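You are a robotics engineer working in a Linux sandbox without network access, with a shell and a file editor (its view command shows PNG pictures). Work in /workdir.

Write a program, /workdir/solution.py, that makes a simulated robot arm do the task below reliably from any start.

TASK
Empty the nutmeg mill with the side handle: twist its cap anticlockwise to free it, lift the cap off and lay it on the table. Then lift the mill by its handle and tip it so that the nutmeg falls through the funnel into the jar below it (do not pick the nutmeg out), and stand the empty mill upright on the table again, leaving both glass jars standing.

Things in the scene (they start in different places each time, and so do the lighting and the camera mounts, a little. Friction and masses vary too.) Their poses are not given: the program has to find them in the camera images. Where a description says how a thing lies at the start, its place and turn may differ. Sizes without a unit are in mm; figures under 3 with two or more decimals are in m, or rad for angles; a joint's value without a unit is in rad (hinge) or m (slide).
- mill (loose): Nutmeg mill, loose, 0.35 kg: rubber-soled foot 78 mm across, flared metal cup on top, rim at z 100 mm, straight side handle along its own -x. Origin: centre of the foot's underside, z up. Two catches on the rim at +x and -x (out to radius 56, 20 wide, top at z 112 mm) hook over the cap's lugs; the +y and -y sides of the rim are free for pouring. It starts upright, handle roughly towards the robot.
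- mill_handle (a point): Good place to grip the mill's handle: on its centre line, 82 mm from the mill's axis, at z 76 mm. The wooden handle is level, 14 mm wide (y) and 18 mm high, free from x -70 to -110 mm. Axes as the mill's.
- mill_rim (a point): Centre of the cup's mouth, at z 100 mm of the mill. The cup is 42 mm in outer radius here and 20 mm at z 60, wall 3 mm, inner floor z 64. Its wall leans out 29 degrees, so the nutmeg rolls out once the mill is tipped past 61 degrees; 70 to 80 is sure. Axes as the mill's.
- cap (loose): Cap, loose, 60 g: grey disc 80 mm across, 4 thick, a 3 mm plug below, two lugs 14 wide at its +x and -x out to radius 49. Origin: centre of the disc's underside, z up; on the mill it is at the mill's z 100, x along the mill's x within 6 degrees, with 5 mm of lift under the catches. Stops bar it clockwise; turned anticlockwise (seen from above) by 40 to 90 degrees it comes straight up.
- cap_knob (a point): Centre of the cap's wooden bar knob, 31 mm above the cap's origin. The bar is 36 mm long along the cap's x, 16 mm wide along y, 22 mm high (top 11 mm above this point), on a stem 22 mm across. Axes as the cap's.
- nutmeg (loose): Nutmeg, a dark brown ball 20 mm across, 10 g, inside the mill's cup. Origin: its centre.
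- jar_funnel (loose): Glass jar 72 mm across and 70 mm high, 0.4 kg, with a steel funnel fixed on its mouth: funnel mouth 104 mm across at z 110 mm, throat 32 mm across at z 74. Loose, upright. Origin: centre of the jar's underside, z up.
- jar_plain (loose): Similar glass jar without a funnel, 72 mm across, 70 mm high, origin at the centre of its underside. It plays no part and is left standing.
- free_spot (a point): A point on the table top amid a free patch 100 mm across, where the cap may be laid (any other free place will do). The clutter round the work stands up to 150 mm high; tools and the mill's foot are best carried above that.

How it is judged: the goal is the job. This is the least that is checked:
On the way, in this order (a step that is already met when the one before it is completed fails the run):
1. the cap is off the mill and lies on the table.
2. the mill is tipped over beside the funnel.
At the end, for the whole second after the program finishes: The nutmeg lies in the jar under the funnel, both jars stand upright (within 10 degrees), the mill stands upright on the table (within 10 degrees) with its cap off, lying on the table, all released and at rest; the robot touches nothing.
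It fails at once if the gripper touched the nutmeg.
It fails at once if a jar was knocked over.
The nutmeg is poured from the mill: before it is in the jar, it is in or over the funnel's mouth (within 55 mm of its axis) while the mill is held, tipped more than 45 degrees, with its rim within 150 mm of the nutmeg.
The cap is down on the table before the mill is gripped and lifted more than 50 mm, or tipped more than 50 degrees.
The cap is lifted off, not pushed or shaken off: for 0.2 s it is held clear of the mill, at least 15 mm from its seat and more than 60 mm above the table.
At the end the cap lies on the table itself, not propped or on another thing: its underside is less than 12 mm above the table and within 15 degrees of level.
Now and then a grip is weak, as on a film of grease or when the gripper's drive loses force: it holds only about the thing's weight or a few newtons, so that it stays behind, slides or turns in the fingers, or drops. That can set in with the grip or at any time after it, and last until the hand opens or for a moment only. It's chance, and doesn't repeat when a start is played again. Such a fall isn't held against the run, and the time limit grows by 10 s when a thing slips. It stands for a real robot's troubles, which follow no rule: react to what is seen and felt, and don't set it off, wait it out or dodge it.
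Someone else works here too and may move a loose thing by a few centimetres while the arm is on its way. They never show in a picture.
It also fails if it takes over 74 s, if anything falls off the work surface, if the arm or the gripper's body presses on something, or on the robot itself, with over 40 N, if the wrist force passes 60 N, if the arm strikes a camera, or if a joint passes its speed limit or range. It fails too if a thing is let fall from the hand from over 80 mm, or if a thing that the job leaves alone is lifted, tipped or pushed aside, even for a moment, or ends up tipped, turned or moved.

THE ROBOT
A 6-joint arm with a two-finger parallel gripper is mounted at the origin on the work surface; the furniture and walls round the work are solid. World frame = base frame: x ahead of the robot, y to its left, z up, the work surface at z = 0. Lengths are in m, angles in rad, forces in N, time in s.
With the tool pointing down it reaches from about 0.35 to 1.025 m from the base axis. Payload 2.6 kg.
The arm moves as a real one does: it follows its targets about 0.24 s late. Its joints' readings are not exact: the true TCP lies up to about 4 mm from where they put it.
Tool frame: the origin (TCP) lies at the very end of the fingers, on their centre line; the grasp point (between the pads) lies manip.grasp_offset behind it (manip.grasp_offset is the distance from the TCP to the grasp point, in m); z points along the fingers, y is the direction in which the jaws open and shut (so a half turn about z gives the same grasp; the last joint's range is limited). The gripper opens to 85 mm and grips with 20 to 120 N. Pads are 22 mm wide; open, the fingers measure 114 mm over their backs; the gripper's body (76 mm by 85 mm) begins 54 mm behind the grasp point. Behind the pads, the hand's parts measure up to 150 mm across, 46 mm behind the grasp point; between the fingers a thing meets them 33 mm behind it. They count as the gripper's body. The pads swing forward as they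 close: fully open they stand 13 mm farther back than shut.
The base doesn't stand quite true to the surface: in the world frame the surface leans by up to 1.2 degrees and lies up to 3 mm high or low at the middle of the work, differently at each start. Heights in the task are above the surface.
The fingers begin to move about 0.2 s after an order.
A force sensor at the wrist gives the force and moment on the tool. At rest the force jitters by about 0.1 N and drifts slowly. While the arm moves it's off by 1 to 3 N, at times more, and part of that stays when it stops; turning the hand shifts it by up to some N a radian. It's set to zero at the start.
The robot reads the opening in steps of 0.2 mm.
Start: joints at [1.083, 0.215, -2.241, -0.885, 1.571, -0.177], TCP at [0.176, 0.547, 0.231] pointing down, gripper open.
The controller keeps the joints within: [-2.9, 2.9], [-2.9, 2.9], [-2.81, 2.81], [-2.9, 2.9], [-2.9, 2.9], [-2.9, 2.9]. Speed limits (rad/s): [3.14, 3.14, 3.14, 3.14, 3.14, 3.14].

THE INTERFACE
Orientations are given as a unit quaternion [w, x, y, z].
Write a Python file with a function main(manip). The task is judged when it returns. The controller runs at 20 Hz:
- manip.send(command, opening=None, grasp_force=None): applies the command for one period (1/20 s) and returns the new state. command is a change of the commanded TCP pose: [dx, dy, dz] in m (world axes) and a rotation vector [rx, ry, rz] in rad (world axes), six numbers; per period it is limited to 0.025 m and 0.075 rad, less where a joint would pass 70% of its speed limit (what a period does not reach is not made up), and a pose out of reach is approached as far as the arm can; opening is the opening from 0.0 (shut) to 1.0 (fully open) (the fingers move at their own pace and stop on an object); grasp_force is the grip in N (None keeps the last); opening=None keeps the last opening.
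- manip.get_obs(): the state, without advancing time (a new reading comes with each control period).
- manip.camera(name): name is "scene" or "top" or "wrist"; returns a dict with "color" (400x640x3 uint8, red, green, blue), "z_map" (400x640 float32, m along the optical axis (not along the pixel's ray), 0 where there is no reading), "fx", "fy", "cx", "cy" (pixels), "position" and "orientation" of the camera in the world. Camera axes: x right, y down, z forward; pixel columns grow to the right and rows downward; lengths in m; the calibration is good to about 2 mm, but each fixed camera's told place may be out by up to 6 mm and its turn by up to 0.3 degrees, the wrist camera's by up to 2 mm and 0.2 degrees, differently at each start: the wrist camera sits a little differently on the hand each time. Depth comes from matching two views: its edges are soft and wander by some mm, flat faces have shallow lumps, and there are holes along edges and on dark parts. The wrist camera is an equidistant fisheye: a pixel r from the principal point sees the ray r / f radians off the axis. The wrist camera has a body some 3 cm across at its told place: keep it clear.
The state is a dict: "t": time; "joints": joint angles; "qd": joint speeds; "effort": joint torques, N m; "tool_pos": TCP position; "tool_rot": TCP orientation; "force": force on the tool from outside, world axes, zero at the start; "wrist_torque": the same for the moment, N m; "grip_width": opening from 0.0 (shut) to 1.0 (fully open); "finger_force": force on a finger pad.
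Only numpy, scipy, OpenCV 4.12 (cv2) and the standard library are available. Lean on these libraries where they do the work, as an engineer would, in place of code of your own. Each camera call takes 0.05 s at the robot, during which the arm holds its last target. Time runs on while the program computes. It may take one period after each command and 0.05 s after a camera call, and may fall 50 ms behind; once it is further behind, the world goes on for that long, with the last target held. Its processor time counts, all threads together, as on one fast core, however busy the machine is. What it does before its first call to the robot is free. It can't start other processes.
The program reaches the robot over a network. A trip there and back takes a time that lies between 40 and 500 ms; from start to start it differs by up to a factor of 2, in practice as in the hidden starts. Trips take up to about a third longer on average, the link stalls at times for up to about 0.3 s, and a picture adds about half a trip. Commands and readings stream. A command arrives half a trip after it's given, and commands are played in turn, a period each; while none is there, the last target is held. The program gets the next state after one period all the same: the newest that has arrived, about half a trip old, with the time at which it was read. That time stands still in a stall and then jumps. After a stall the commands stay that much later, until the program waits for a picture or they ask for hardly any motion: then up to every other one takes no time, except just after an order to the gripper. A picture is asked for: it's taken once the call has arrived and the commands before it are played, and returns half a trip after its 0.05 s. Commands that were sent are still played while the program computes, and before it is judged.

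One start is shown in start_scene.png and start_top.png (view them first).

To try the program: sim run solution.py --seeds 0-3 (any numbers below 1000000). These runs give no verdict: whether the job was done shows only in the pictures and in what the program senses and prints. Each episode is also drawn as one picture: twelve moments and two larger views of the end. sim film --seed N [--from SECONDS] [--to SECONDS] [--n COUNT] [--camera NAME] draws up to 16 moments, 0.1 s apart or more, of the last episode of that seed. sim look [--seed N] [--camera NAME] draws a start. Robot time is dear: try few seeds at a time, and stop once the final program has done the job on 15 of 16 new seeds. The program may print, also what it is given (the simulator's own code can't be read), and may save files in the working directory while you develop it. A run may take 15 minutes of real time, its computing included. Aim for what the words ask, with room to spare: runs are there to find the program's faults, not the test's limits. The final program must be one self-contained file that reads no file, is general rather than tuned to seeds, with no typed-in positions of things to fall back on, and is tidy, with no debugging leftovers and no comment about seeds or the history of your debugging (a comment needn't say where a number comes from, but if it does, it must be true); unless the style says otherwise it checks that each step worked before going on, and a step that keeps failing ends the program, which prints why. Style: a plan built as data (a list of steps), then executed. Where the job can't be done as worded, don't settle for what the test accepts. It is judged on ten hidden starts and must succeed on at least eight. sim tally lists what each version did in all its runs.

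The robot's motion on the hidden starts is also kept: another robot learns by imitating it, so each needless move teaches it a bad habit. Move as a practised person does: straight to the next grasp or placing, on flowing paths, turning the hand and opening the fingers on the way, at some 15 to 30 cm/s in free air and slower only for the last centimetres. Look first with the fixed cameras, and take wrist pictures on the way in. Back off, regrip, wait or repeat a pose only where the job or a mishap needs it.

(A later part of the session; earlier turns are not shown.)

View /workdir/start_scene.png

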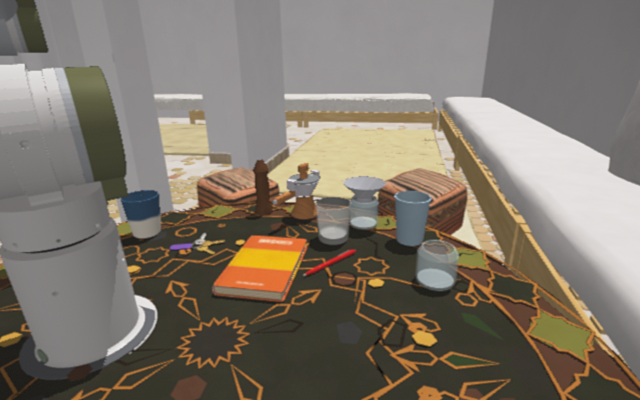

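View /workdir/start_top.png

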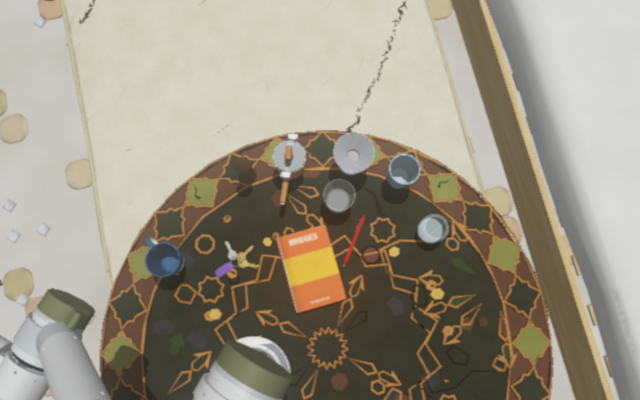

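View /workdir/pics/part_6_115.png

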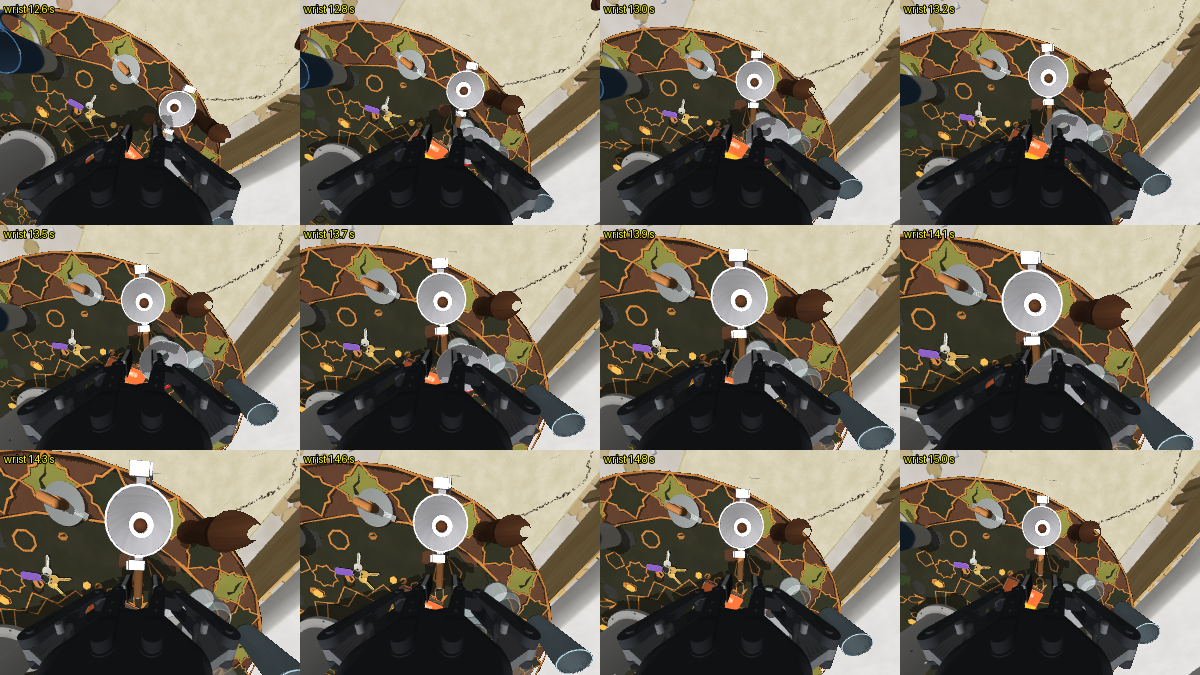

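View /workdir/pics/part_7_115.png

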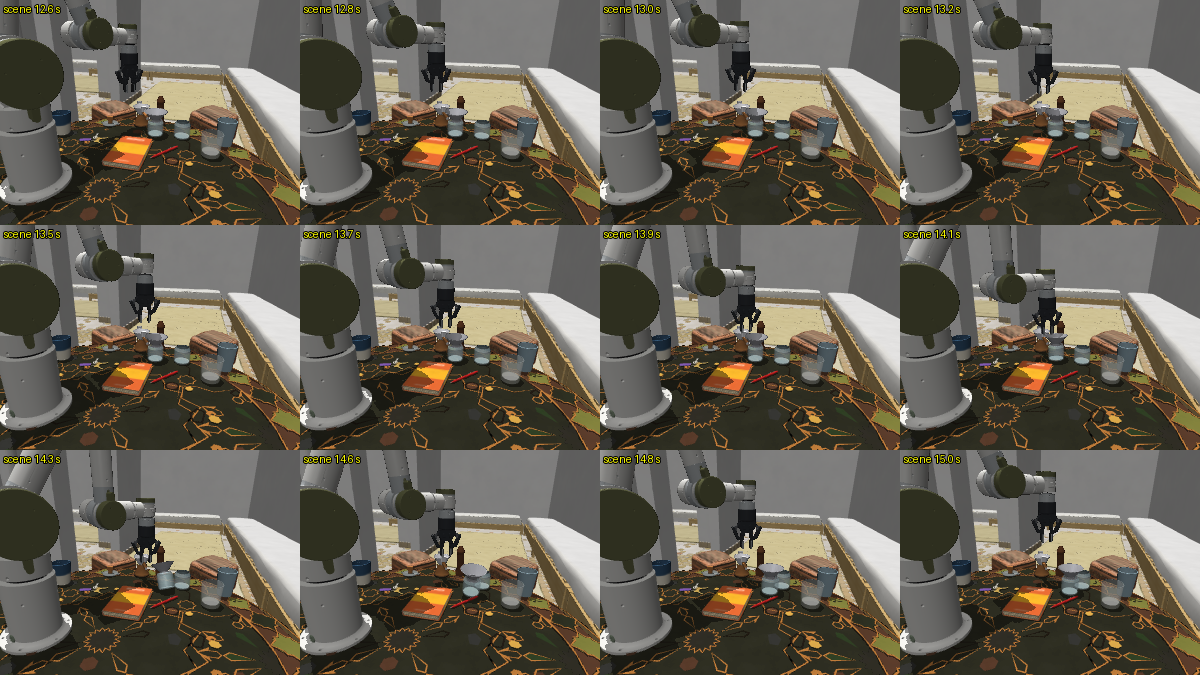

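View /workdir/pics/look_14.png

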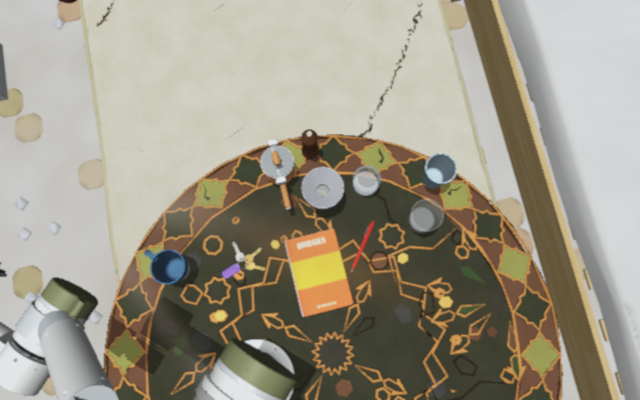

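```bash
cd /workdir && cp solution.py v17.py && (cat solution.py; cat <<'E'


_choose = Job.choose_grip
def _stop(self):
    import pickle
    g = _choose(self)
    c = self.clutter
    print("grip", g, "mill", self.mill_xy, self.mill_yaw, "funnel", self.funnel)
    pickle.dump((c.fine, c.rough, c.heights, self.mill_xy, self.mill_yaw, self.funnel, g, self.arm.goal), open("data/tight115.pkl", "wb"))
    raise Hopeless("probe")
Job.choose_grip = _stop
E
) > probe.py && sim run probe.py --seeds 115 | tail -8
cat > an.py <<'E'
import pickle,numpy as np,solution as S,matplotlib
matplotlib.use('Agg');import matplotlib.pyplot as P
from scipy.spatial.transform import Rotation as R
fine,rough,H,xy,yaw,fun,g,goal=pickle.load(open('data/tight115.pkl','rb'))
T=R.from_euler('z',-yaw)
L=lambda p:T.apply(p-np.r_[xy,0])
print('funnel in mill',L(np.r_[fun,0]))
c=S.Clutter.__new__(S.Clutter);c.fine,c.rough=fine,rough;c.rebuild()
grips=np.array([S.pivoted([x,z,0],p) for x,z,p in S.HANDLE_GRIPS])
poses=np.array([S.holding(k,xy,0,yaw) for k in grips]);hand=S.hand_shape(S.HANDLE_OPENING)
room=c.clearance(poses,hand,lambda t:S.on_mill(L(t)))
for a,r in zip(S.HANDLE_GRIPS,room):print(a[:2],round(np.degrees(a[2])),round(r*1e3,1))
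f,ax=P.subplots(1,2,figsize=(14,7));h=S.in_thing(g,hand)
for p,m in((L(fine),'.'),(L(rough),'x')):
    k=(abs(p[:,0]+.05)<.2)&(abs(p[:,1])<.2);ax[0].scatter(p[k,0],p[k,1],c=p[k,2],s=6,marker=m,vmin=0,vmax=.15)
    k&=abs(p[:,0]+.09)<.025;ax[1].scatter(p[k,1],p[k,2],s=6,marker=m)
ax[1].plot(h[:,1],h[:,2],'r.');ax[1].set_ylim(0,.2)
for a in ax:a.set_aspect(1);a.grid()
P.savefig('a.png')
E
python3 an.py
```

View /workdir/a.png

```text
      8.3 s  carry the cap
      9.4 s  lay the cap down
     11.8 s  reach over the handle
     12.8 s  grip the handle
    grip [-0.086  0.059  0.   ] mill [ 0.53846073 -0.02390225] 0.7963521819285122 funnel [ 0.47448854 -0.14041108]
    Stopped: probe.
seed 115 drawn, picture: /workdir/pics/film_54_115.png
1 run
Traceback (most recent call last):
  File "/workdir/an.py", line 1, in <module>
    import pickle,numpy as np,solution as S,matplotlib
ModuleNotFoundError: No module named 'matplotlib'
```

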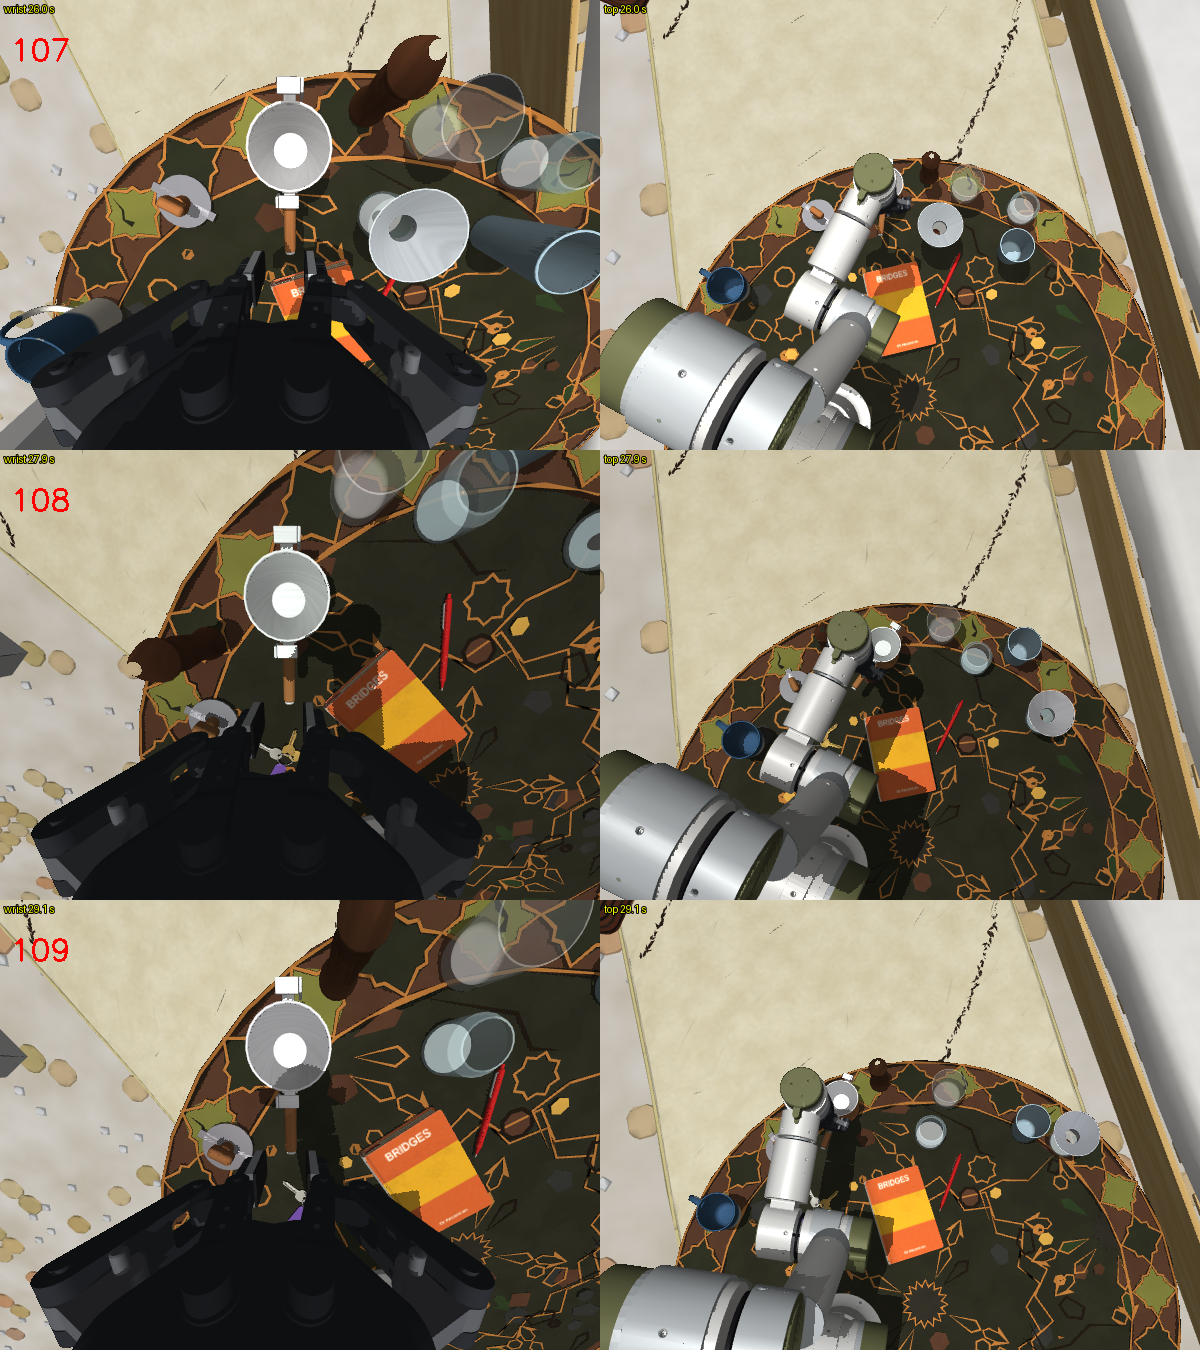

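```bash
cd /workdir && cat > an.py <<'E'
import pickle,numpy as np,solution as S,cv2
from scipy.spatial.transform import Rotation as R
fine,rough,H,xy,yaw,fun,g,goal=pickle.load(open('data/tight115.pkl','rb'))
T=R.from_euler('z',-yaw)
L=lambda p:T.apply(p-np.r_[xy,0])
print('funnel in mill',L(np.r_[fun,0]),'bearing',np.degrees(np.arctan2(xy[1],xy[0])),'yaw',np.degrees(yaw))
c=S.Clutter.__new__(S.Clutter);c.fine,c.rough=fine,rough;c.rebuild()
grips=np.array([S.pivoted([x,z,0],p) for x,z,p in S.HANDLE_GRIPS])
poses=np.array([S.holding(k,xy,0,yaw) for k in grips]);hand=S.hand_shape(S.HANDLE_OPENING)
room=c.clearance(poses,hand,lambda t:S.on_mill(L(t)))
for a,r in zip(S.HANDLE_GRIPS,room):print(a[:2],round(np.degrees(a[2])),round(r*1e3,1))
A=np.full((700,700,3),255,np.uint8);B=A.copy();h=S.in_thing(g,hand)
for p,r in ((L(fine),1),(L(rough),2)):
    for x,y,z in p[np.argsort(p[:,2])]:
        col=[int(v) for v in cv2.applyColorMap(np.uint8([[np.clip(z/.15*255,0,255)]]),cv2.COLORMAP_JET)[0,0]]
        cv2.circle(A,(int(350-y*1750),int(250-x*1750)),r,col,-1)
        if abs(x+.09)<.015: cv2.circle(B,(int(350-y*3000),int(680-z*3000)),r,(255,0,0),-1)
for x,y,z in h: cv2.circle(B,(int(350-y*3000),int(680-z*3000)),2,(0,0,255),-1)
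cv2.imwrite('a.png',np.hstack([A,B]))
E
python3 an.py
```

View /workdir/a.png

```text
funnel in mill [-0.12801861 -0.03574887  0.        ] bearing -2.5416889169988255 yaw 45.62761903053806
[-0.086  0.059] 0 1.9
[-0.086  0.059] -8 0.9
[-0.086  0.059] 8 1.8
[-0.086  0.059] -16 0.6
[-0.086  0.059] 16 1.8
[-0.086  0.059] -24 1.6
[-0.086  0.066] 0 2.8
[-0.086  0.066] -8 1.5
[-0.086  0.066] 8 2.6
[-0.086  0.066] -16 0.9
[-0.086  0.066] 16 1.8
[-0.086  0.066] -24 0.7
[-0.097  0.059] 0 1.1
[-0.097  0.059] -8 0.9
[-0.097  0.059] 8 1.7
[-0.097  0.059] -16 0.7
[-0.097  0.059] 16 0.5
[-0.097  0.059] -24 1.0
[-0.097  0.066] 0 2.4
[-0.097  0.066] -8 1.8
[-0.097  0.066] 8 1.9
[-0.097  0.066] -16 0.3
[-0.097  0.066] 16 0.9
[-0.097  0.066] -24 1.2
```

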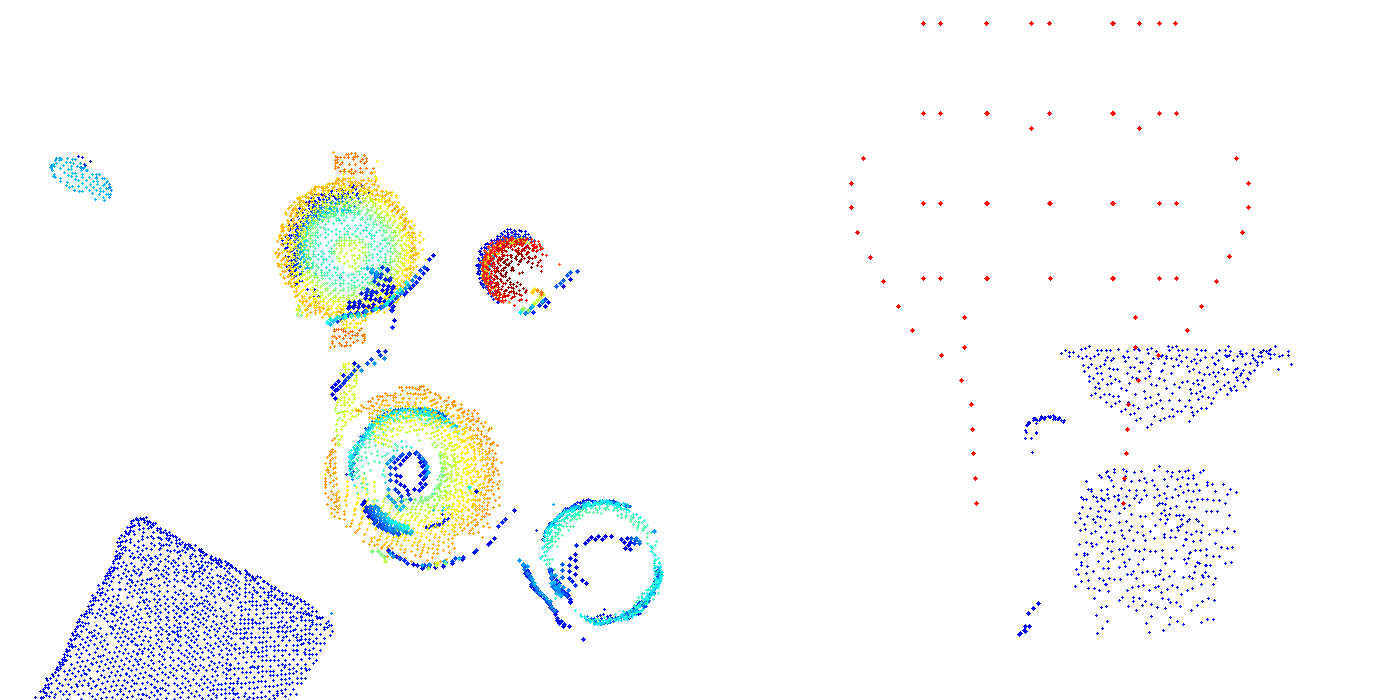

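```bash
cd /workdir && sim film --seed 115 --from 4.6 --to 8.4 --n 16 --camera wrist; grep -h -A1 'twist the cap' final.log runs.log | grep -v '^--' | awk '/twist/{t=$1;next}{printf "%.1f ", $1-t}'; ls data | wc -l; grep -n -i 'turns with\|yaw' runs.log | tail -40
```

```text
picture: /workdir/pics/part_8_115.png
1.4 1.3 1.4 1.6 -4.8 1.4 1.5 1.3 1.3 1.5 1.4 1.3 1.5 1.3 1.4 2.0 1.2 -5.0 -8.8 -5.1 -5.3 -4.9 -5.3 -5.0 -5.2 -4.8 -4.8 -5.1 -5.2 0.0 0.0 -5.5 -4.6 -4.7 -5.2 -4.6 -10.7 -15.5 -4.8 -5.1 -4.9 -5.3 -5.4 0.0 -5.1 -11.7 -5.2 -5.3 1.4 1.5 56
```

View /workdir/pics/part_8_115.png

```bash
cd /workdir && grep -n -A2 'twist the cap' runs.log | tail -40; cat u.py | head -30; ls -t data | head -60
```

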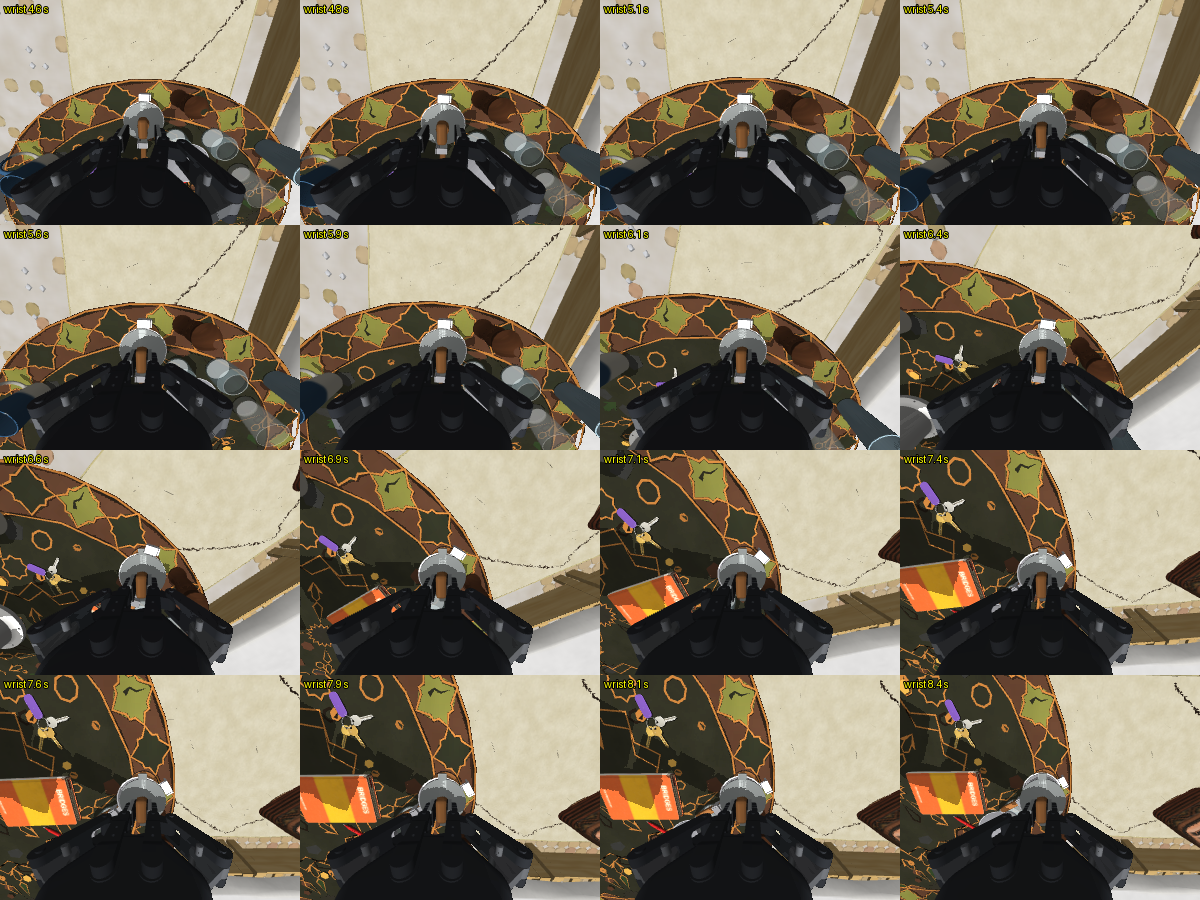

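```text
--
894:      4.9 s  twist the cap
895-    DBG catches -0.26310594755309236 -0.27871141705765456
896-      6.3 s  lift the cap
--
963:      5.3 s  twist the cap
964-    DBG fun [ 0.4828 -0.2131] 0.43 691 1.0 9 0.0041
965-    DBG catches -0.3951642693342357 -0.4331651418151053
--
1033:      5.4 s  twist the cap
1034-    DBG catches -0.17218063209414047 -0.21492761252129078
1035-      6.9 s  lift the cap
--
1042:     12.3 s  twist the cap
1043-     12.3 s  lift the cap
1044-     13.2 s  carry the cap
--
1095:      5.1 s  twist the cap
1096-    DBG fun [ 0.5166 -0.1252] 0.94 2534 1.0 18 0.0043
1097-    DBG catches -0.5569728095144043 -0.5582612396726744
--
1109:     11.7 s  twist the cap
1110-    DBG fun [ 0.5169 -0.1254] 0.53 933 1.0 10 0.0041
1111-    DBG catches -0.7038716429005523 -0.5580799916346466
--
1165:      5.2 s  twist the cap
1166-    DBG fun [ 0.5592 -0.1669] 0.96 2418 1.0 18 0.0044
1167-    DBG catches -0.5949931986106601 -0.5878446929559624
--
1230:      5.3 s  twist the cap
1231-    DBG fun [ 0.5399 -0.4308] 0.58 341 0.99 15 0.0035
1232-    DBG catches -0.16836362672254623 -0.20813383658193985
--
1292:      5.0 s  twist the cap
1293-      6.4 s  lift the cap
1294-      7.4 s  carry the cap
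--
1315:      5.2 s  twist the cap
1316-      6.7 s  lift the cap
1317-      7.6 s  carry the cap
import pickle,glob,numpy as np,cv2
from scipy.spatial.transform import Rotation as R
def rot(q): return R.from_quat([q[1],q[2],q[3],q[0]])
def cloud(c,fish=False):
    v,u=np.mgrid[:400,:640]; x=(u-c['cx'])/c['fx']; y=(v-c['cy'])/c['fy']
    if fish:
        r=np.hypot(x,y)+1e-9; k=np.tan(np.minimum(r,1.5))/r; x=x*k;y=y*k
    z=c['z_map']; P=np.stack([x*z,y*z,z],-1)
    return P@rot(c['orientation']).as_matrix().T+c['position'], z>0
def hmap(P,col,x0=.2,x1=.7,y0=-.5,y1=.3,res=.001,zmax=.16,s=1):
    H=int((x1-x0)/res);W=int((y1-y0)/res)
    im=np.zeros((H,W,3),np.uint8);ic=im.copy()
    k=np.argsort(P[:,2]);P=P[k];col=col[k]
    i=((x1-P[:,0])/res).astype(int);j=((y1-P[:,1])/res).astype(int)
    m=(i>=0)&(i<H-s)&(j>=0)&(j<W-s)&(P[:,2]>-.03)&(P[:,2]<.2)
    c=cv2.applyColorMap(np.clip((P[m,2]+.01)/(zmax+.01)*255,0,255).astype(np.uint8)[:,None],cv2.COLORMAP_TURBO)[:,0]
    for a in range(s):
      for b in range(s):
        im[i[m]+a,j[m]+b]=c; ic[i[m]+a,j[m]+b]=col[m][:,::-1]
    return im,ic
tight115.pkl
k_219795899.pkl
r_219795899.pkl
k_219736258.pkl
r_219736258.pkl
k_219599963.pkl
r_219599963.pkl
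k_219591680.pkl
r_219591680.pkl
k_219383454.pkl
r_219383454.pkl
k_219370429.pkl
r_219370429.pkl
k_219363104.pkl
r_219363104.pkl
k_219106054.pkl
r_219106054.pkl
k_219078939.pkl
r_219078939.pkl
k_219053159.pkl
r_219053159.pkl
k_218936587.pkl
r_218936587.pkl
k_218861566.pkl
r_218861566.pkl
k_218839762.pkl
r_218839762.pkl
k_218579644.pkl
r_218579644.pkl
k_218550380.pkl
r_218550380.pkl
k_218540321.pkl
r_218540321.pkl
k_218513082.pkl
r_218513082.pkl
k_218512157.pkl
r_218512157.pkl
k_218489314.pkl
r_218489314.pkl
r_218308578.pkl
r_218297610.pkl
r_218296055.pkl
r_218290130.pkl
r_218080334.pkl
r_218065666.pkl
r_218061235.pkl
r_217731428.pkl
ex.pkl
s_1799217026005.pkl
s_1799217025907.pkl
s_1799217022560.pkl
s_1799217021978.pkl
s_1799217013543.pkl
s_1799217013526.pkl
s_1799217013281.pkl
s_1799217013187.pkl
```

```bash
cd /workdir && cat > probe_tail.txt <<'E'


def _stop(self):
    print("mill", self.mill_xy, np.degrees(self.mill_yaw), "funnel", self.funnel)
    raise Hopeless("probe")
_i = [s.name for s in PLAN].index("carry the cap")
PLAN[_i] = PLAN[_i]._replace(run=_stop)
_tw = Job.twist_cap
def _twist(self):
    print("before", self.mill_xy, np.degrees(self.mill_yaw), self.cap, "level", self.arm.level, self.datum)
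    _tw(self)
_i = [s.name for s in PLAN].index("twist the cap")
PLAN[_i] = PLAN[_i]._replace(run=_twist)
FAULT = None
E
cat solution.py probe_tail.txt wrap.txt > probe.py && sim run probe.py --seeds 115 | tail -14
grep 'DBG catches' runs.log | awk '$3!="None"{printf "%.0f ", ($3-$4)*57.3}'; echo
cat > tw.py <<'E'
from u import *
import os
for k in sorted(glob.glob('data/k_*.pkl'),key=os.path.getmtime):
    tr=pickle.load(open(k,'rb'))[0];log,pics=pickle.load(open(k.replace('k_','r_'),'rb'))
    i=[n for n,t in enumerate(tr) if t[0]=='twist the cap']
    if not i: continue
    i0=i[0];F0=np.mean([l[2]['force'] for l in log[i0-16:i0-12]],0);M0=np.mean([l[2]['wrist_torque'] for l in log[i0-16:i0-12]],0)
    T=rot(log[i0][2]['tool_rot']).inv()
    print(k[-13:-4],*[T.apply(log[i0+d][2]['force']-F0).round(1) for d in (2,8,14,20)],'Mz',[round(float((log[i0+d][2]['wrist_torque']-M0)[2]),3) for d in (2,8,11,14,17,20,24)])
E
python3 tw.py
```

```text
  printed:
      0.0 s  survey
      0.3 s  reach over the knob
      3.6 s  grip the knob
      5.4 s  twist the cap
    before [ 0.53807145 -0.02132061] 11.806734071886797 [ 0.53807145 -0.02132061  0.1003177   0.34447455  0.          0.        ] level 0.00016102618742579611 0.002626830807205438
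      7.4 s  lift the cap
      8.3 s  carry the cap
    mill [ 0.53807145 -0.02132061] 42.355139057196716 funnel [ 0.47429306 -0.14066427]
    Stopped: probe.
    end 8.3167
    data/r_221210961.pkl
seed 115 drawn, picture: /workdir/pics/film_55_115.png
1 run
69 1 -3 -78 -1 -0 0 2 4 1 1 3 3 -1 3 4 2 -1 -2 -2 -0 1 1 1 2 2 0 -8 -0 2 
218489314 [-0.9 -0.3 -4.6] [ 0.1 -0.3 -6.1] [ 0.2  0.1 -5.9] [-0.   0.  -6.2] Mz [-0.011, -0.082, -0.078, -0.065, -0.077, -0.065, -0.056]
218512157 [-0.2 -0.3 -3.3] [ 0.2  0.2 -4.9] [-0.   0.8 -5.2] [-0.7  1.3 -4.5] Mz [0.008, -0.041, -0.056, -0.035, -0.037, -0.028, -0.026]
218513082 [-0.7 -0.2 -3.9] [-0.3  0.  -5.4] [-0.9  0.2 -6.2] [-0.1  0.  -5.8] Mz [0.008, -0.071, -0.06, -0.064, -0.059, -0.068, -0.062]
218540321 [-0.5  0.4 -3. ] [ 0.4 -0.4 -3.9] [ 0.7  0.3 -4.4] [ 0.   1.4 -4. ] Mz [0.001, -0.054, -0.047, -0.042, -0.044, -0.047, -0.033]
218550380 [-1.2  0.1 -3.5] [ 0.3 -0.  -4.2] [-0.9 -0.1 -4.5] [-0.4  0.7 -4.7] Mz [-0.01, -0.054, -0.075, -0.037, -0.057, -0.047, -0.055]
218579644 [-0.4 -0.5 -3. ] [ 0.3  0.2 -0.2] [ 0.3  0.2 -0.2] [-0.1 -0.6 -0.3] Mz [-0.002, -0.002, -0.007, -0.007, 0.012, -0.003, 0.01]
218839762 [-0.5  0.4 -3. ] [ 0.4 -0.4 -3.9] [ 0.7  0.3 -4.4] [ 0.   1.4 -4. ] Mz [0.001, -0.054, -0.047, -0.042, -0.044, -0.047, -0.033]
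218861566 [-0.6 -0.1 -3.3] [-1.   0.1 -5.4] [-1.2  0.5 -4.4] [-0.9  0.2 -4.6] Mz [0.005, -0.058, -0.045, -0.034, -0.035, -0.053, -0.041]
218936587 [-0.9 -0.6 -3. ] [ 0.3  0.2 -0.3] [ 0.3  0.1 -0.3] [-0.2 -0.3  0.4] Mz [0.003, -0.001, -0.006, 0.001, 0.008, 0.011, 0.015]
219053159 [-0.8 -0.3 -3.6] [-0.1  0.3 -5.5] [-1.   0.1 -5.4] [-1.1  0.5 -5.5] Mz [-0.006, -0.064, -0.052, -0.056, -0.068, -0.069, -0.059]
219078939 [-0.7 -0.4 -3.3] [ 0.  -0.3 -4.3] [ 0.1  0.5 -3.9] [-0.1 -0.1 -4.8] Mz [-0.003, -0.058, -0.053, -0.055, -0.055, -0.064, -0.063]
219106054 [-0.6 -0.3 -3.7] [ 0.3 -0.2 -5.9] [-0.3 -0.7 -4.8] [-0.8 -0.  -6.9] Mz [-0.005, -0.059, -0.06, -0.057, -0.05, -0.053, -0.062]
219363104 [-1.3 -0.1 -3.5] [-0.1 -1.  -4.3] [ 0.2 -0.  -5.3] [-0.4 -0.3 -4.9] Mz [-0.001, -0.041, -0.059, -0.049, -0.054, -0.044, -0.058]
219370429 [-0.7  0.  -2.5] [ 0.3  0.1 -4.7] [-1.  -0.1 -4.5] [-0.3  0.9 -5.4] Mz [-0.006, -0.057, -0.06, -0.035, -0.059, -0.065, -0.067]
219383454 [-0.9  0.8 -4.5] [ 0.2 -0.1 -5.8] [-0.9  0.3 -5.6] [-0.7  0.6 -6.4] Mz [0.009, -0.063, -0.083, -0.042, -0.057, -0.06, -0.051]
219591680 [-0.6  0.9 -3.4] [ 0.3  1.  -4.9] [-0.6  0.8 -5.7] [-0.   1.2 -5.1] Mz [0.01, -0.054, -0.054, -0.052, -0.055, -0.051, -0.044]
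219599963 [-1.8  0.5 -4.6] [-0.6  0.2 -5.7] [-0.6  0.2 -5.1] [-1.  -0.  -5.6] Mz [-0.002, -0.065, -0.053, -0.057, -0.054, -0.052, -0.058]
219736258 [-0.4 -0.4 -2.1] [-0.  -0.4 -2.9] [-0.2 -0.2 -4. ] [-0.6  0.8 -4.3] Mz [-0.006, -0.05, -0.043, -0.048, -0.046, -0.031, -0.043]
219795899 [-0.5  0.9 -3.2] [ 0.3  1.1 -4.8] [-0.5  0.8 -5.5] [-0.1  1.5 -5.7] Mz [0.014, -0.052, -0.052, -0.051, -0.054, -0.067, -0.066]
221210961 [ 0.3  0.7 -4.5] [-0.1 -0.2 -7.8] [ 0.6 -0.4 -8.2] [ 0.   0.2 -8.1] Mz [0.011, -0.091, -0.089, -0.09, -0.1, -0.091, -0.073]
```

```bash
cd /workdir && cat > tw2.py <<'E'
from u import *
import sys
for n in sys.argv[1:]:
    tr=pickle.load(open(f'data/k_{n}.pkl','rb'))[0];log,pics=pickle.load(open(f'data/r_{n}.pkl','rb'))
    i=[n for n,t in enumerate(tr) if t[0]=='twist the cap'];i0=i[0]
    cmd=np.cumsum([l[0][:3] for l in log],0);c0=cmd[i0];p0=log[i0][2]['tool_pos']
    off=log[0][2]['tool_pos']
    print(n)
    for j in list(range(i0-16,i0+10,2))+list(range(i[-1]-10,min(i[-1]+16,len(log)))):
        o=log[j][2];print(tr[j][0][:6],'%.2f'%o['t'],'cmd',((cmd[j]-c0)*1e3).round(1),'pos',((o['tool_pos']-off-c0)*1e3).round(1),'F',o['force'].round(1),'Mz %.3f'%o['wrist_torque'][2],'gap %.1f'%(o['grip_width']*85),'ff %.0f'%o['finger_force'])
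E
python3 tw2.py 221210961 219736258 219383454
```

```text
221210961
grip t 4.65 cmd [0.  0.  2.9] pos [ 4.2  1.2 27.8] F [ 0.8  0.5 -0.4] Mz -0.004 gap 37.5 ff 0
grip t 4.74 cmd [0.  0.  0.5] pos [ 4.1  0.9 18.9] F [ 0.2  0.3 -0.6] Mz -0.006 gap 37.5 ff 0
grip t 4.83 cmd [0. 0. 0.] pos [ 3.5  0.8 12.1] F [ 0.5  0.2 -0.2] Mz 0.001 gap 37.5 ff 0
grip t 4.94 cmd [0. 0. 0.] pos [2.2 1.  6.3] F [ 0.4  0.3 -0.4] Mz 0.002 gap 37.5 ff 0
grip t 5.05 cmd [0. 0. 0.] pos [1.6 1.  3.6] F [0.2 0.  0.1] Mz -0.003 gap 37.5 ff 0
grip t 5.15 cmd [0. 0. 0.] pos [1.3 0.9 2.6] F [ 0.4 -0.3 -0.2] Mz -0.016 gap 37.5 ff 0
grip t 5.23 cmd [0. 0. 0.] pos [1.2 0.9 2.1] F [ 0.4 -0.1 -0.1] Mz -0.007 gap 36.8 ff 0
grip t 5.34 cmd [0. 0. 0.] pos [1.  0.9 1.7] F [ 0.6 -1.  -0.1] Mz -0.003 gap 21.7 ff 0
twist  5.44 cmd [0. 0. 0.] pos [1.8 0.6 2.5] F [ 1.6 -0.3  7.7] Mz -0.001 gap 15.3 ff 46
twist  5.54 cmd [0. 0. 0.] pos [1.8 0.6 2.6] F [ 0.9 -0.3  4.1] Mz 0.009 gap 15.3 ff 45
twist  5.64 cmd [0. 0. 0.] pos [1.9 0.6 2.5] F [0.3 0.1 7.4] Mz -0.076 gap 15.3 ff 46
twist  5.74 cmd [0. 0. 0.] pos [1.9 0.8 2.5] F [0.6 0.7 7.5] Mz -0.084 gap 15.3 ff 46
twist  5.83 cmd [0. 0. 0.] pos [1.9 0.7 2.5] F [0.2 0.4 7.4] Mz -0.094 gap 15.3 ff 46
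twist  6.75 cmd [ 3.  -0.1  1.5] pos [1.9 0.5 2.5] F [-0.   0.1  6.7] Mz -0.094 gap 15.3 ff 46
twist  6.80 cmd [ 3.  -0.1  1.5] pos [1.9 0.5 2.5] F [ 0.1 -0.7  6.6] Mz -0.076 gap 15.3 ff 46
twist  6.86 cmd [ 3.  -0.1  1.5] pos [1.9 0.5 2.5] F [ 0.8 -0.5  6.9] Mz -0.082 gap 15.3 ff 46
twist  6.90 cmd [ 3.  -0.1  1.5] pos [1.9 0.4 2.5] F [ 0.7 -0.8  7.6] Mz -0.092 gap 15.3 ff 46
twist  6.95 cmd [ 3.  -0.1  1.5] pos [2.  0.4 2.5] F [ 0.3 -0.8  7. ] Mz -0.080 gap 15.3 ff 46
twist  7.15 cmd [ 3.  -0.1  1.5] pos [2.5 0.2 2.5] F [ 0.7 -1.6  6.9] Mz -0.070 gap 15.3 ff 46
twist  7.20 cmd [ 3.  -0.1  1.5] pos [2.5 0.2 2.5] F [ 0.6 -1.3  6.9] Mz -0.070 gap 15.3 ff 46
twist  7.25 cmd [ 3.  -0.1  1.5] pos [2.5 0.2 2.5] F [ 0.8 -1.7  6.7] Mz -0.077 gap 15.3 ff 46
twist  7.29 cmd [ 3.  -0.1  1.5] pos [2.6 0.2 2.5] F [ 0.2 -1.5  6.6] Mz -0.074 gap 15.3 ff 46
twist  7.36 cmd [ 3.  -0.1  1.5] pos [2.6 0.2 2.5] F [ 0.2 -1.   6.1] Mz -0.076 gap 15.3 ff 46
twist  7.38 cmd [ 3.  -0.1  1.5] pos [2.6 0.2 2.5] F [ 0.7 -1.3  6.8] Mz -0.067 gap 15.3 ff 46
lift t 7.45 cmd [ 3.  -0.1  1.6] pos [2.6 0.2 2.5] F [ 0.4 -1.3  7.1] Mz -0.070 gap 15.3 ff 46
lift t 7.50 cmd [ 3.  -0.1  2. ] pos [2.6 0.2 2.5] F [ 0.8 -1.5  6.8] Mz -0.071 gap 15.3 ff 46
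lift t 7.56 cmd [ 3.  -0.1  3. ] pos [2.6 0.2 2.5] F [ 0.8 -1.3  7.1] Mz -0.076 gap 15.3 ff 46
lift t 7.59 cmd [ 3.  -0.1  4.7] pos [2.6 0.2 2.5] F [ 0.6 -1.1  7.2] Mz -0.072 gap 15.3 ff 46
lift t 7.66 cmd [ 3.  -0.1  6.9] pos [2.6 0.2 2.5] F [ 0.6 -1.2  7.4] Mz -0.077 gap 15.3 ff 46
lift t 7.70 cmd [ 3.1 -0.   9.5] pos [2.6 0.2 2.5] F [ 0.3 -1.1  8.1] Mz -0.084 gap 15.3 ff 46
lift t 7.75 cmd [ 3.1 -0.  12.3] pos [2.7 0.1 2.5] F [-0.  -1.1 10.7] Mz -0.103 gap 15.3 ff 46
lift t 7.80 cmd [ 3.1 -0.  15.4] pos [2.6 0.1 2.5] F [ 1.7 -1.6  8.6] Mz -0.067 gap 15.3 ff 46
lift t 7.85 cmd [ 3.1  0.  19.1] pos [2.  0.4 2.7] F [ 1.9 -0.2  5.2] Mz -0.015 gap 15.3 ff 46
lift t 7.89 cmd [ 3.2  0.1 23.6] pos [1.  0.8 2.9] F [0.9 0.3 1.9] Mz -0.007 gap 15.3 ff 45
lift t 7.96 cmd [ 3.2  0.1 28.7] pos [-0.8  1.1  3.8] F [ 0.3 -0.4 -1.9] Mz -0.010 gap 15.3 ff 44
lift t 8.01 cmd [ 3.2  0.1 34.2] pos [-0.6  1.1  6.5] F [ 0.6 -0.4 -1.1] Mz -0.007 gap 15.3 ff 44
lift t 8.05 cmd [ 3.3  0.2 39.8] pos [ 0.4  1.  10. ] F [ 0.4 -0.5 -0.9] Mz 0.005 gap 15.3 ff 44
lift t 8.11 cmd [ 3.3  0.2 45.1] pos [ 1.5  0.6 15.3] F [ 0.  -0.8 -0.7] Mz 0.007 gap 15.3 ff 44
lift t 8.15 cmd [ 3.3  0.3 49.8] pos [ 2.   0.5 19.3] F [ 0.4 -0.7 -0.9] Mz -0.004 gap 15.3 ff 44
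219736258
grip t 4.25 cmd [0. 0. 0.] pos [ 3.   1.4 16.8] F [ 0.6  0.3 -1. ] Mz -0.003 gap 37.5 ff 0
grip t 4.35 cmd [0. 0. 0.] pos [ 2.6  1.4 14.3] F [ 0.5  0.3 -0.2] Mz 0.006 gap 37.5 ff 0
grip t 4.45 cmd [0. 0. 0.] pos [ 2.1  1.3 11.1] F [ 0.4  0.4 -0.3] Mz -0.010 gap 37.5 ff 0
grip t 4.54 cmd [0. 0. 0.] pos [1.5 1.4 8. ] F [ 0.5  0.8 -0.8] Mz -0.011 gap 37.5 ff 0
grip t 4.64 cmd [0. 0. 0.] pos [1.1 1.4 6. ] F [ 0.5  0.5 -0.4] Mz -0.008 gap 37.5 ff 0
grip t 4.75 cmd [0. 0. 0.] pos [1.1 1.4 5.2] F [ 0.7  0.7 -0. ] Mz -0.004 gap 37.5 ff 0
grip t 4.85 cmd [0. 0. 0.] pos [1.  1.3 4.9] F [ 0.6  0.5 -0. ] Mz -0.008 gap 32.8 ff 0
grip t 4.95 cmd [0. 0. 0.] pos [0.9 1.2 4.7] F [ 0.2 -0.1  0.1] Mz -0.014 gap 18.0 ff 0
twist  5.05 cmd [0. 0. 0.] pos [1.1 1.2 4.8] F [0.2 0.7 1.3] Mz -0.009 gap 15.4 ff 22
twist  5.14 cmd [0. 0. 0.] pos [1.1 1.2 4.8] F [0.3 0.8 1.6] Mz -0.009 gap 15.4 ff 22
twist  5.25 cmd [0. 0. 0.] pos [1.1 1.2 4.8] F [0.2 0.7 2.2] Mz -0.023 gap 15.4 ff 22
twist  5.34 cmd [0. 0. 0.] pos [1.2 1.2 4.8] F [0.6 0.6 2.3] Mz -0.048 gap 15.4 ff 22
twist  5.45 cmd [0. 0. 0.] pos [1.2 1.2 4.8] F [0.7 0.6 2.4] Mz -0.053 gap 15.4 ff 22
twist  5.75 cmd [0. 0. 0.] pos [1.2 1.1 4.8] F [0.5 0.5 3.5] Mz -0.050 gap 15.4 ff 23
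twist  5.80 cmd [0. 0. 0.] pos [1.2 1.1 4.8] F [0.4 0.4 3.7] Mz -0.041 gap 15.4 ff 23
twist  5.85 cmd [0. 0. 0.] pos [1.2 1.1 4.8] F [-0.4 -0.1  3.1] Mz -0.035 gap 15.4 ff 23
twist  5.89 cmd [ 0.1 -0.   0. ] pos [1.2 1.1 4.8] F [-0.5 -0.2  3.4] Mz -0.048 gap 15.4 ff 23
twist  5.95 cmd [ 0.3 -0.   0.1] pos [1.2 1.1 4.8] F [-0.6 -0.4  2.9] Mz -0.033 gap 15.4 ff 23
twist  6.17 cmd [ 0.8 -0.1  0.4] pos [1.1 1.  4.8] F [-0.2  0.1  2.9] Mz -0.041 gap 15.4 ff 23
twist  6.23 cmd [ 1.5 -0.2  0.7] pos [1.1 1.  4.8] F [-0.3 -0.2  3.8] Mz -0.033 gap 15.4 ff 23
twist  6.27 cmd [ 2.2 -0.3  1.1] pos [1.1 1.  4.8] F [-0.6 -0.4  3.7] Mz -0.045 gap 15.4 ff 23
twist  6.33 cmd [ 2.7 -0.3  1.3] pos [1.1 1.  4.9] F [-1.  -0.7  3.8] Mz -0.038 gap 15.4 ff 23
twist  6.38 cmd [ 2.9 -0.3  1.4] pos [1.1 1.  4.9] F [-0.3 -0.8  3.7] Mz -0.042 gap 15.4 ff 23
twist  6.43 cmd [ 3.  -0.4  1.5] pos [1.1 1.  4.9] F [-1.  -0.5  3.2] Mz -0.045 gap 15.4 ff 23
lift t 6.47 cmd [ 3.  -0.4  1.6] pos [1.1 1.  4.9] F [-0.6 -0.6  3.3] Mz -0.039 gap 15.4 ff 23
lift t 6.53 cmd [ 3.  -0.4  2. ] pos [1.1 1.  4.9] F [-0.2 -0.2  3.8] Mz -0.039 gap 15.4 ff 23
lift t 6.58 cmd [ 3.  -0.4  3. ] pos [1.1 1.  4.9] F [-1.  -0.1  3.9] Mz -0.037 gap 15.4 ff 23
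lift t 6.62 cmd [ 3.1 -0.3  4.6] pos [1.2 1.  4.9] F [-0.8 -0.3  4.7] Mz -0.041 gap 15.4 ff 23
lift t 6.64 cmd [ 3.1 -0.3  6.9] pos [1.3 1.  4.9] F [-1.  -0.5  5.2] Mz -0.046 gap 15.4 ff 23
lift t 6.73 cmd [ 3.1 -0.3  9.5] pos [1.9 0.8 4.9] F [-1.   0.4  6.9] Mz -0.046 gap 15.4 ff 23
lift t 6.78 cmd [ 3.2 -0.3 12.2] pos [2.1 0.7 4.9] F [-1.3 -0.1  8.5] Mz -0.033 gap 15.4 ff 23
lift t 6.83 cmd [ 3.2 -0.3 15.4] pos [2.  0.6 4.9] F [-0.6 -0.3  7.3] Mz -0.043 gap 15.4 ff 23
lift t 6.88 cmd [ 3.3 -0.3 19.1] pos [1.7 0.8 5.1] F [ 1.7 -0.5  3.1] Mz 0.005 gap 15.4 ff 22
lift t 6.93 cmd [ 3.3 -0.3 23.6] pos [1.  1.2 5.3] F [1.3 0.4 0.9] Mz 0.013 gap 15.4 ff 22
lift t 6.97 cmd [ 3.4 -0.3 28.7] pos [0.2 1.5 5.8] F [ 0.6 -0.2 -1.7] Mz 0.007 gap 15.4 ff 22
lift t 7.03 cmd [ 3.5 -0.3 34.2] pos [0.5 1.4 8.5] F [ 0.1  0.3 -1.4] Mz -0.002 gap 15.4 ff 22
lift t 7.08 cmd [ 3.6 -0.2 39.7] pos [ 1.5  1.1 12.1] F [ 0.5  0.2 -1.2] Mz 0.000 gap 15.4 ff 22
lift t 7.12 cmd [ 3.7 -0.2 45.1] pos [ 2.1  0.9 15.2] F [ 0.8 -0.1 -1.5] Mz 0.004 gap 15.4 ff 22
lift t 7.17 cmd [ 3.8 -0.2 49.8] pos [ 2.6  0.7 19.1] F [ 0.5  0.  -1. ] Mz -0.003 gap 15.4 ff 22
219383454
grip t 4.38 cmd [-0.  -0.   2.9] pos [ 3.8  1.5 30.8] F [-0.2 -0.7 -1. ] Mz -0.004 gap 37.5 ff 0
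grip t 4.48 cmd [-0.  -0.   0.5] pos [ 4.   1.2 21.3] F [ 0.5 -0.3 -0.4] Mz -0.021 gap 37.5 ff 0
grip t 4.58 cmd [0. 0. 0.] pos [ 3.7  1.2 14.3] F [ 0.7 -0.  -0.2] Mz -0.013 gap 37.5 ff 0
grip t 4.67 cmd [0. 0. 0.] pos [2.5 1.4 9.6] F [ 0.5 -0.2 -0.6] Mz -0.017 gap 37.5 ff 0
grip t 4.78 cmd [0. 0. 0.] pos [1.8 1.4 7. ] F [-0.  -0.7 -0.6] Mz -0.002 gap 37.5 ff 0
grip t 4.88 cmd [0. 0. 0.] pos [1.5 1.4 6. ] F [ 0.1 -0.4 -0.1] Mz -0.007 gap 37.5 ff 0
grip t 4.98 cmd [0. 0. 0.] pos [1.3 1.4 5.5] F [ 0.2 -0.4 -0.5] Mz 0.001 gap 32.8 ff 0
grip t 5.09 cmd [0. 0. 0.] pos [1.1 1.3 5.1] F [-0.2 -0.3  0.1] Mz -0.008 gap 16.7 ff 1
twist  5.19 cmd [0. 0. 0.] pos [1.2 1.3 5.2] F [-0.  -0.7  0.8] Mz 0.003 gap 15.4 ff 22
twist  5.29 cmd [0. 0. 0.] pos [1.3 1.3 5.2] F [-1.1 -0.6  3.8] Mz 0.001 gap 15.4 ff 23
twist  5.38 cmd [0. 0. 0.] pos [1.3 1.3 5.2] F [-1.1 -0.5  4.6] Mz -0.008 gap 15.4 ff 23
twist  5.49 cmd [0. 0. 0.] pos [1.3 1.3 5.2] F [-0.1 -0.3  4.5] Mz -0.054 gap 15.4 ff 23
twist  5.58 cmd [0. 0. 0.] pos [1.3 1.3 5.2] F [ 0.3 -0.3  5.1] Mz -0.072 gap 15.4 ff 23
grip t 11.28 cmd [3.  6.9 0.1] pos [5.  8.4 9.2] F [ 0.6 -0.3 -0.1] Mz 0.006 gap 37.5 ff 0
grip t 11.34 cmd [3.  6.9 0.1] pos [4.7 8.4 7.6] F [ 0.1 -0.2 -0.4] Mz -0.003 gap 37.5 ff 0
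grip t 11.38 cmd [3.  6.9 0.1] pos [4.6 8.3 6.9] F [ 0.  -0.4 -0.2] Mz -0.004 gap 37.5 ff 0
grip t 11.44 cmd [3.  6.9 0.1] pos [4.4 8.3 6.2] F [ 0.1 -0.1 -0.2] Mz -0.005 gap 37.5 ff 0
grip t 11.48 cmd [3.  6.9 0.1] pos [4.3 8.3 5.9] F [ 0.1 -0.  -0.1] Mz 0.005 gap 37.5 ff 0
grip t 11.53 cmd [3.  6.9 0.1] pos [4.3 8.3 5.7] F [ 0.1 -0.2 -0.5] Mz -0.005 gap 32.8 ff 0
grip t 11.59 cmd [3.  6.9 0.1] pos [4.1 8.3 5.4] F [ 0.  -0.1 -0.2] Mz 0.015 gap 24.2 ff 0
grip t 11.63 cmd [3.  6.9 0.1] pos [4.1 8.3 5.3] F [ 0.  -0.2 -0. ] Mz 0.004 gap 18.0 ff 0
grip t 11.68 cmd [3.  6.9 0.1] pos [4.2 8.3 5.3] F [ 0.2 -0.2 -0. ] Mz -0.002 gap 15.4 ff 23
twist  11.74 cmd [3.  6.9 0.1] pos [4.2 8.3 5.3] F [-0.3  0.1  1.6] Mz -0.002 gap 15.4 ff 23
twist  11.78 cmd [3.3 6.9 0.2] pos [4.2 8.3 5.3] F [-0.5 -0.   2.4] Mz 0.001 gap 15.4 ff 23
lift t 11.97 cmd [3.8 6.9 0.6] pos [4.2 8.3 5.3] F [-1.4  0.2  4.7] Mz -0.007 gap 15.4 ff 23
lift t 12.02 cmd [4.4 6.9 1.4] pos [4.2 8.3 5.3] F [-1.4  0.1  5. ] Mz -0.010 gap 15.4 ff 23
lift t 12.07 cmd [5.1 6.9 2.7] pos [4.3 8.2 5.3] F [-0.7 -0.2  4.5] Mz -0.048 gap 15.4 ff 23
lift t 12.12 cmd [5.6 6.9 4.7] pos [4.3 8.2 5.3] F [-0.1 -0.2  3.9] Mz -0.048 gap 15.4 ff 23
lift t 12.18 cmd [5.8 6.9 7. ] pos [4.3 8.2 5.3] F [ 0.  -0.3  3.6] Mz -0.047 gap 15.4 ff 23
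lift t 12.22 cmd [5.8 6.8 9.6] pos [4.3 8.2 5.3] F [-0.1 -0.7  7. ] Mz -0.082 gap 15.4 ff 23
lift t 12.28 cmd [ 5.8  6.8 12.4] pos [4.2 8.2 5.2] F [ 0.5 -0.6 10.6] Mz -0.108 gap 15.4 ff 24
lift t 12.32 cmd [ 5.7  6.8 15.5] pos [3.9 8.2 5.3] F [ 1.2 -0.5  6.1] Mz -0.051 gap 15.4 ff 23
lift t 12.37 cmd [ 5.6  6.8 19.3] pos [3.  8.5 5.4] F [ 0.6 -0.7  1.1] Mz -0.005 gap 15.4 ff 23
lift t 12.42 cmd [ 5.6  6.8 23.8] pos [1.9 8.7 5.9] F [-0.5  0.3 -1.6] Mz -0.009 gap 15.4 ff 22
lift t 12.47 cmd [ 5.5  6.7 28.9] pos [1.9 8.7 8.1] F [-0.8  0.3 -1.8] Mz 0.003 gap 15.4 ff 22
lift t 12.53 cmd [ 5.4  6.7 34.3] pos [ 3.1  8.5 12.6] F [-0.1 -0.3 -1.5] Mz -0.007 gap 15.4 ff 22
lift t 12.57 cmd [ 5.3  6.7 39.9] pos [ 4.   8.3 16.9] F [ 0.  -0.1 -1.8] Mz -0.012 gap 15.4 ff 22
lift t 12.62 cmd [ 5.2  6.6 45.3] pos [ 4.5  8.2 20.6] F [-0.  -0.4 -1.7] Mz 0.002 gap 15.4 ff 22
carry  12.80 cmd [ 4.9  6.9 49.9] pos [ 5.4  8.1 38.4] F [ 0.3 -0.4 -0.9] Mz 0.003 gap 15.4 ff 22
```

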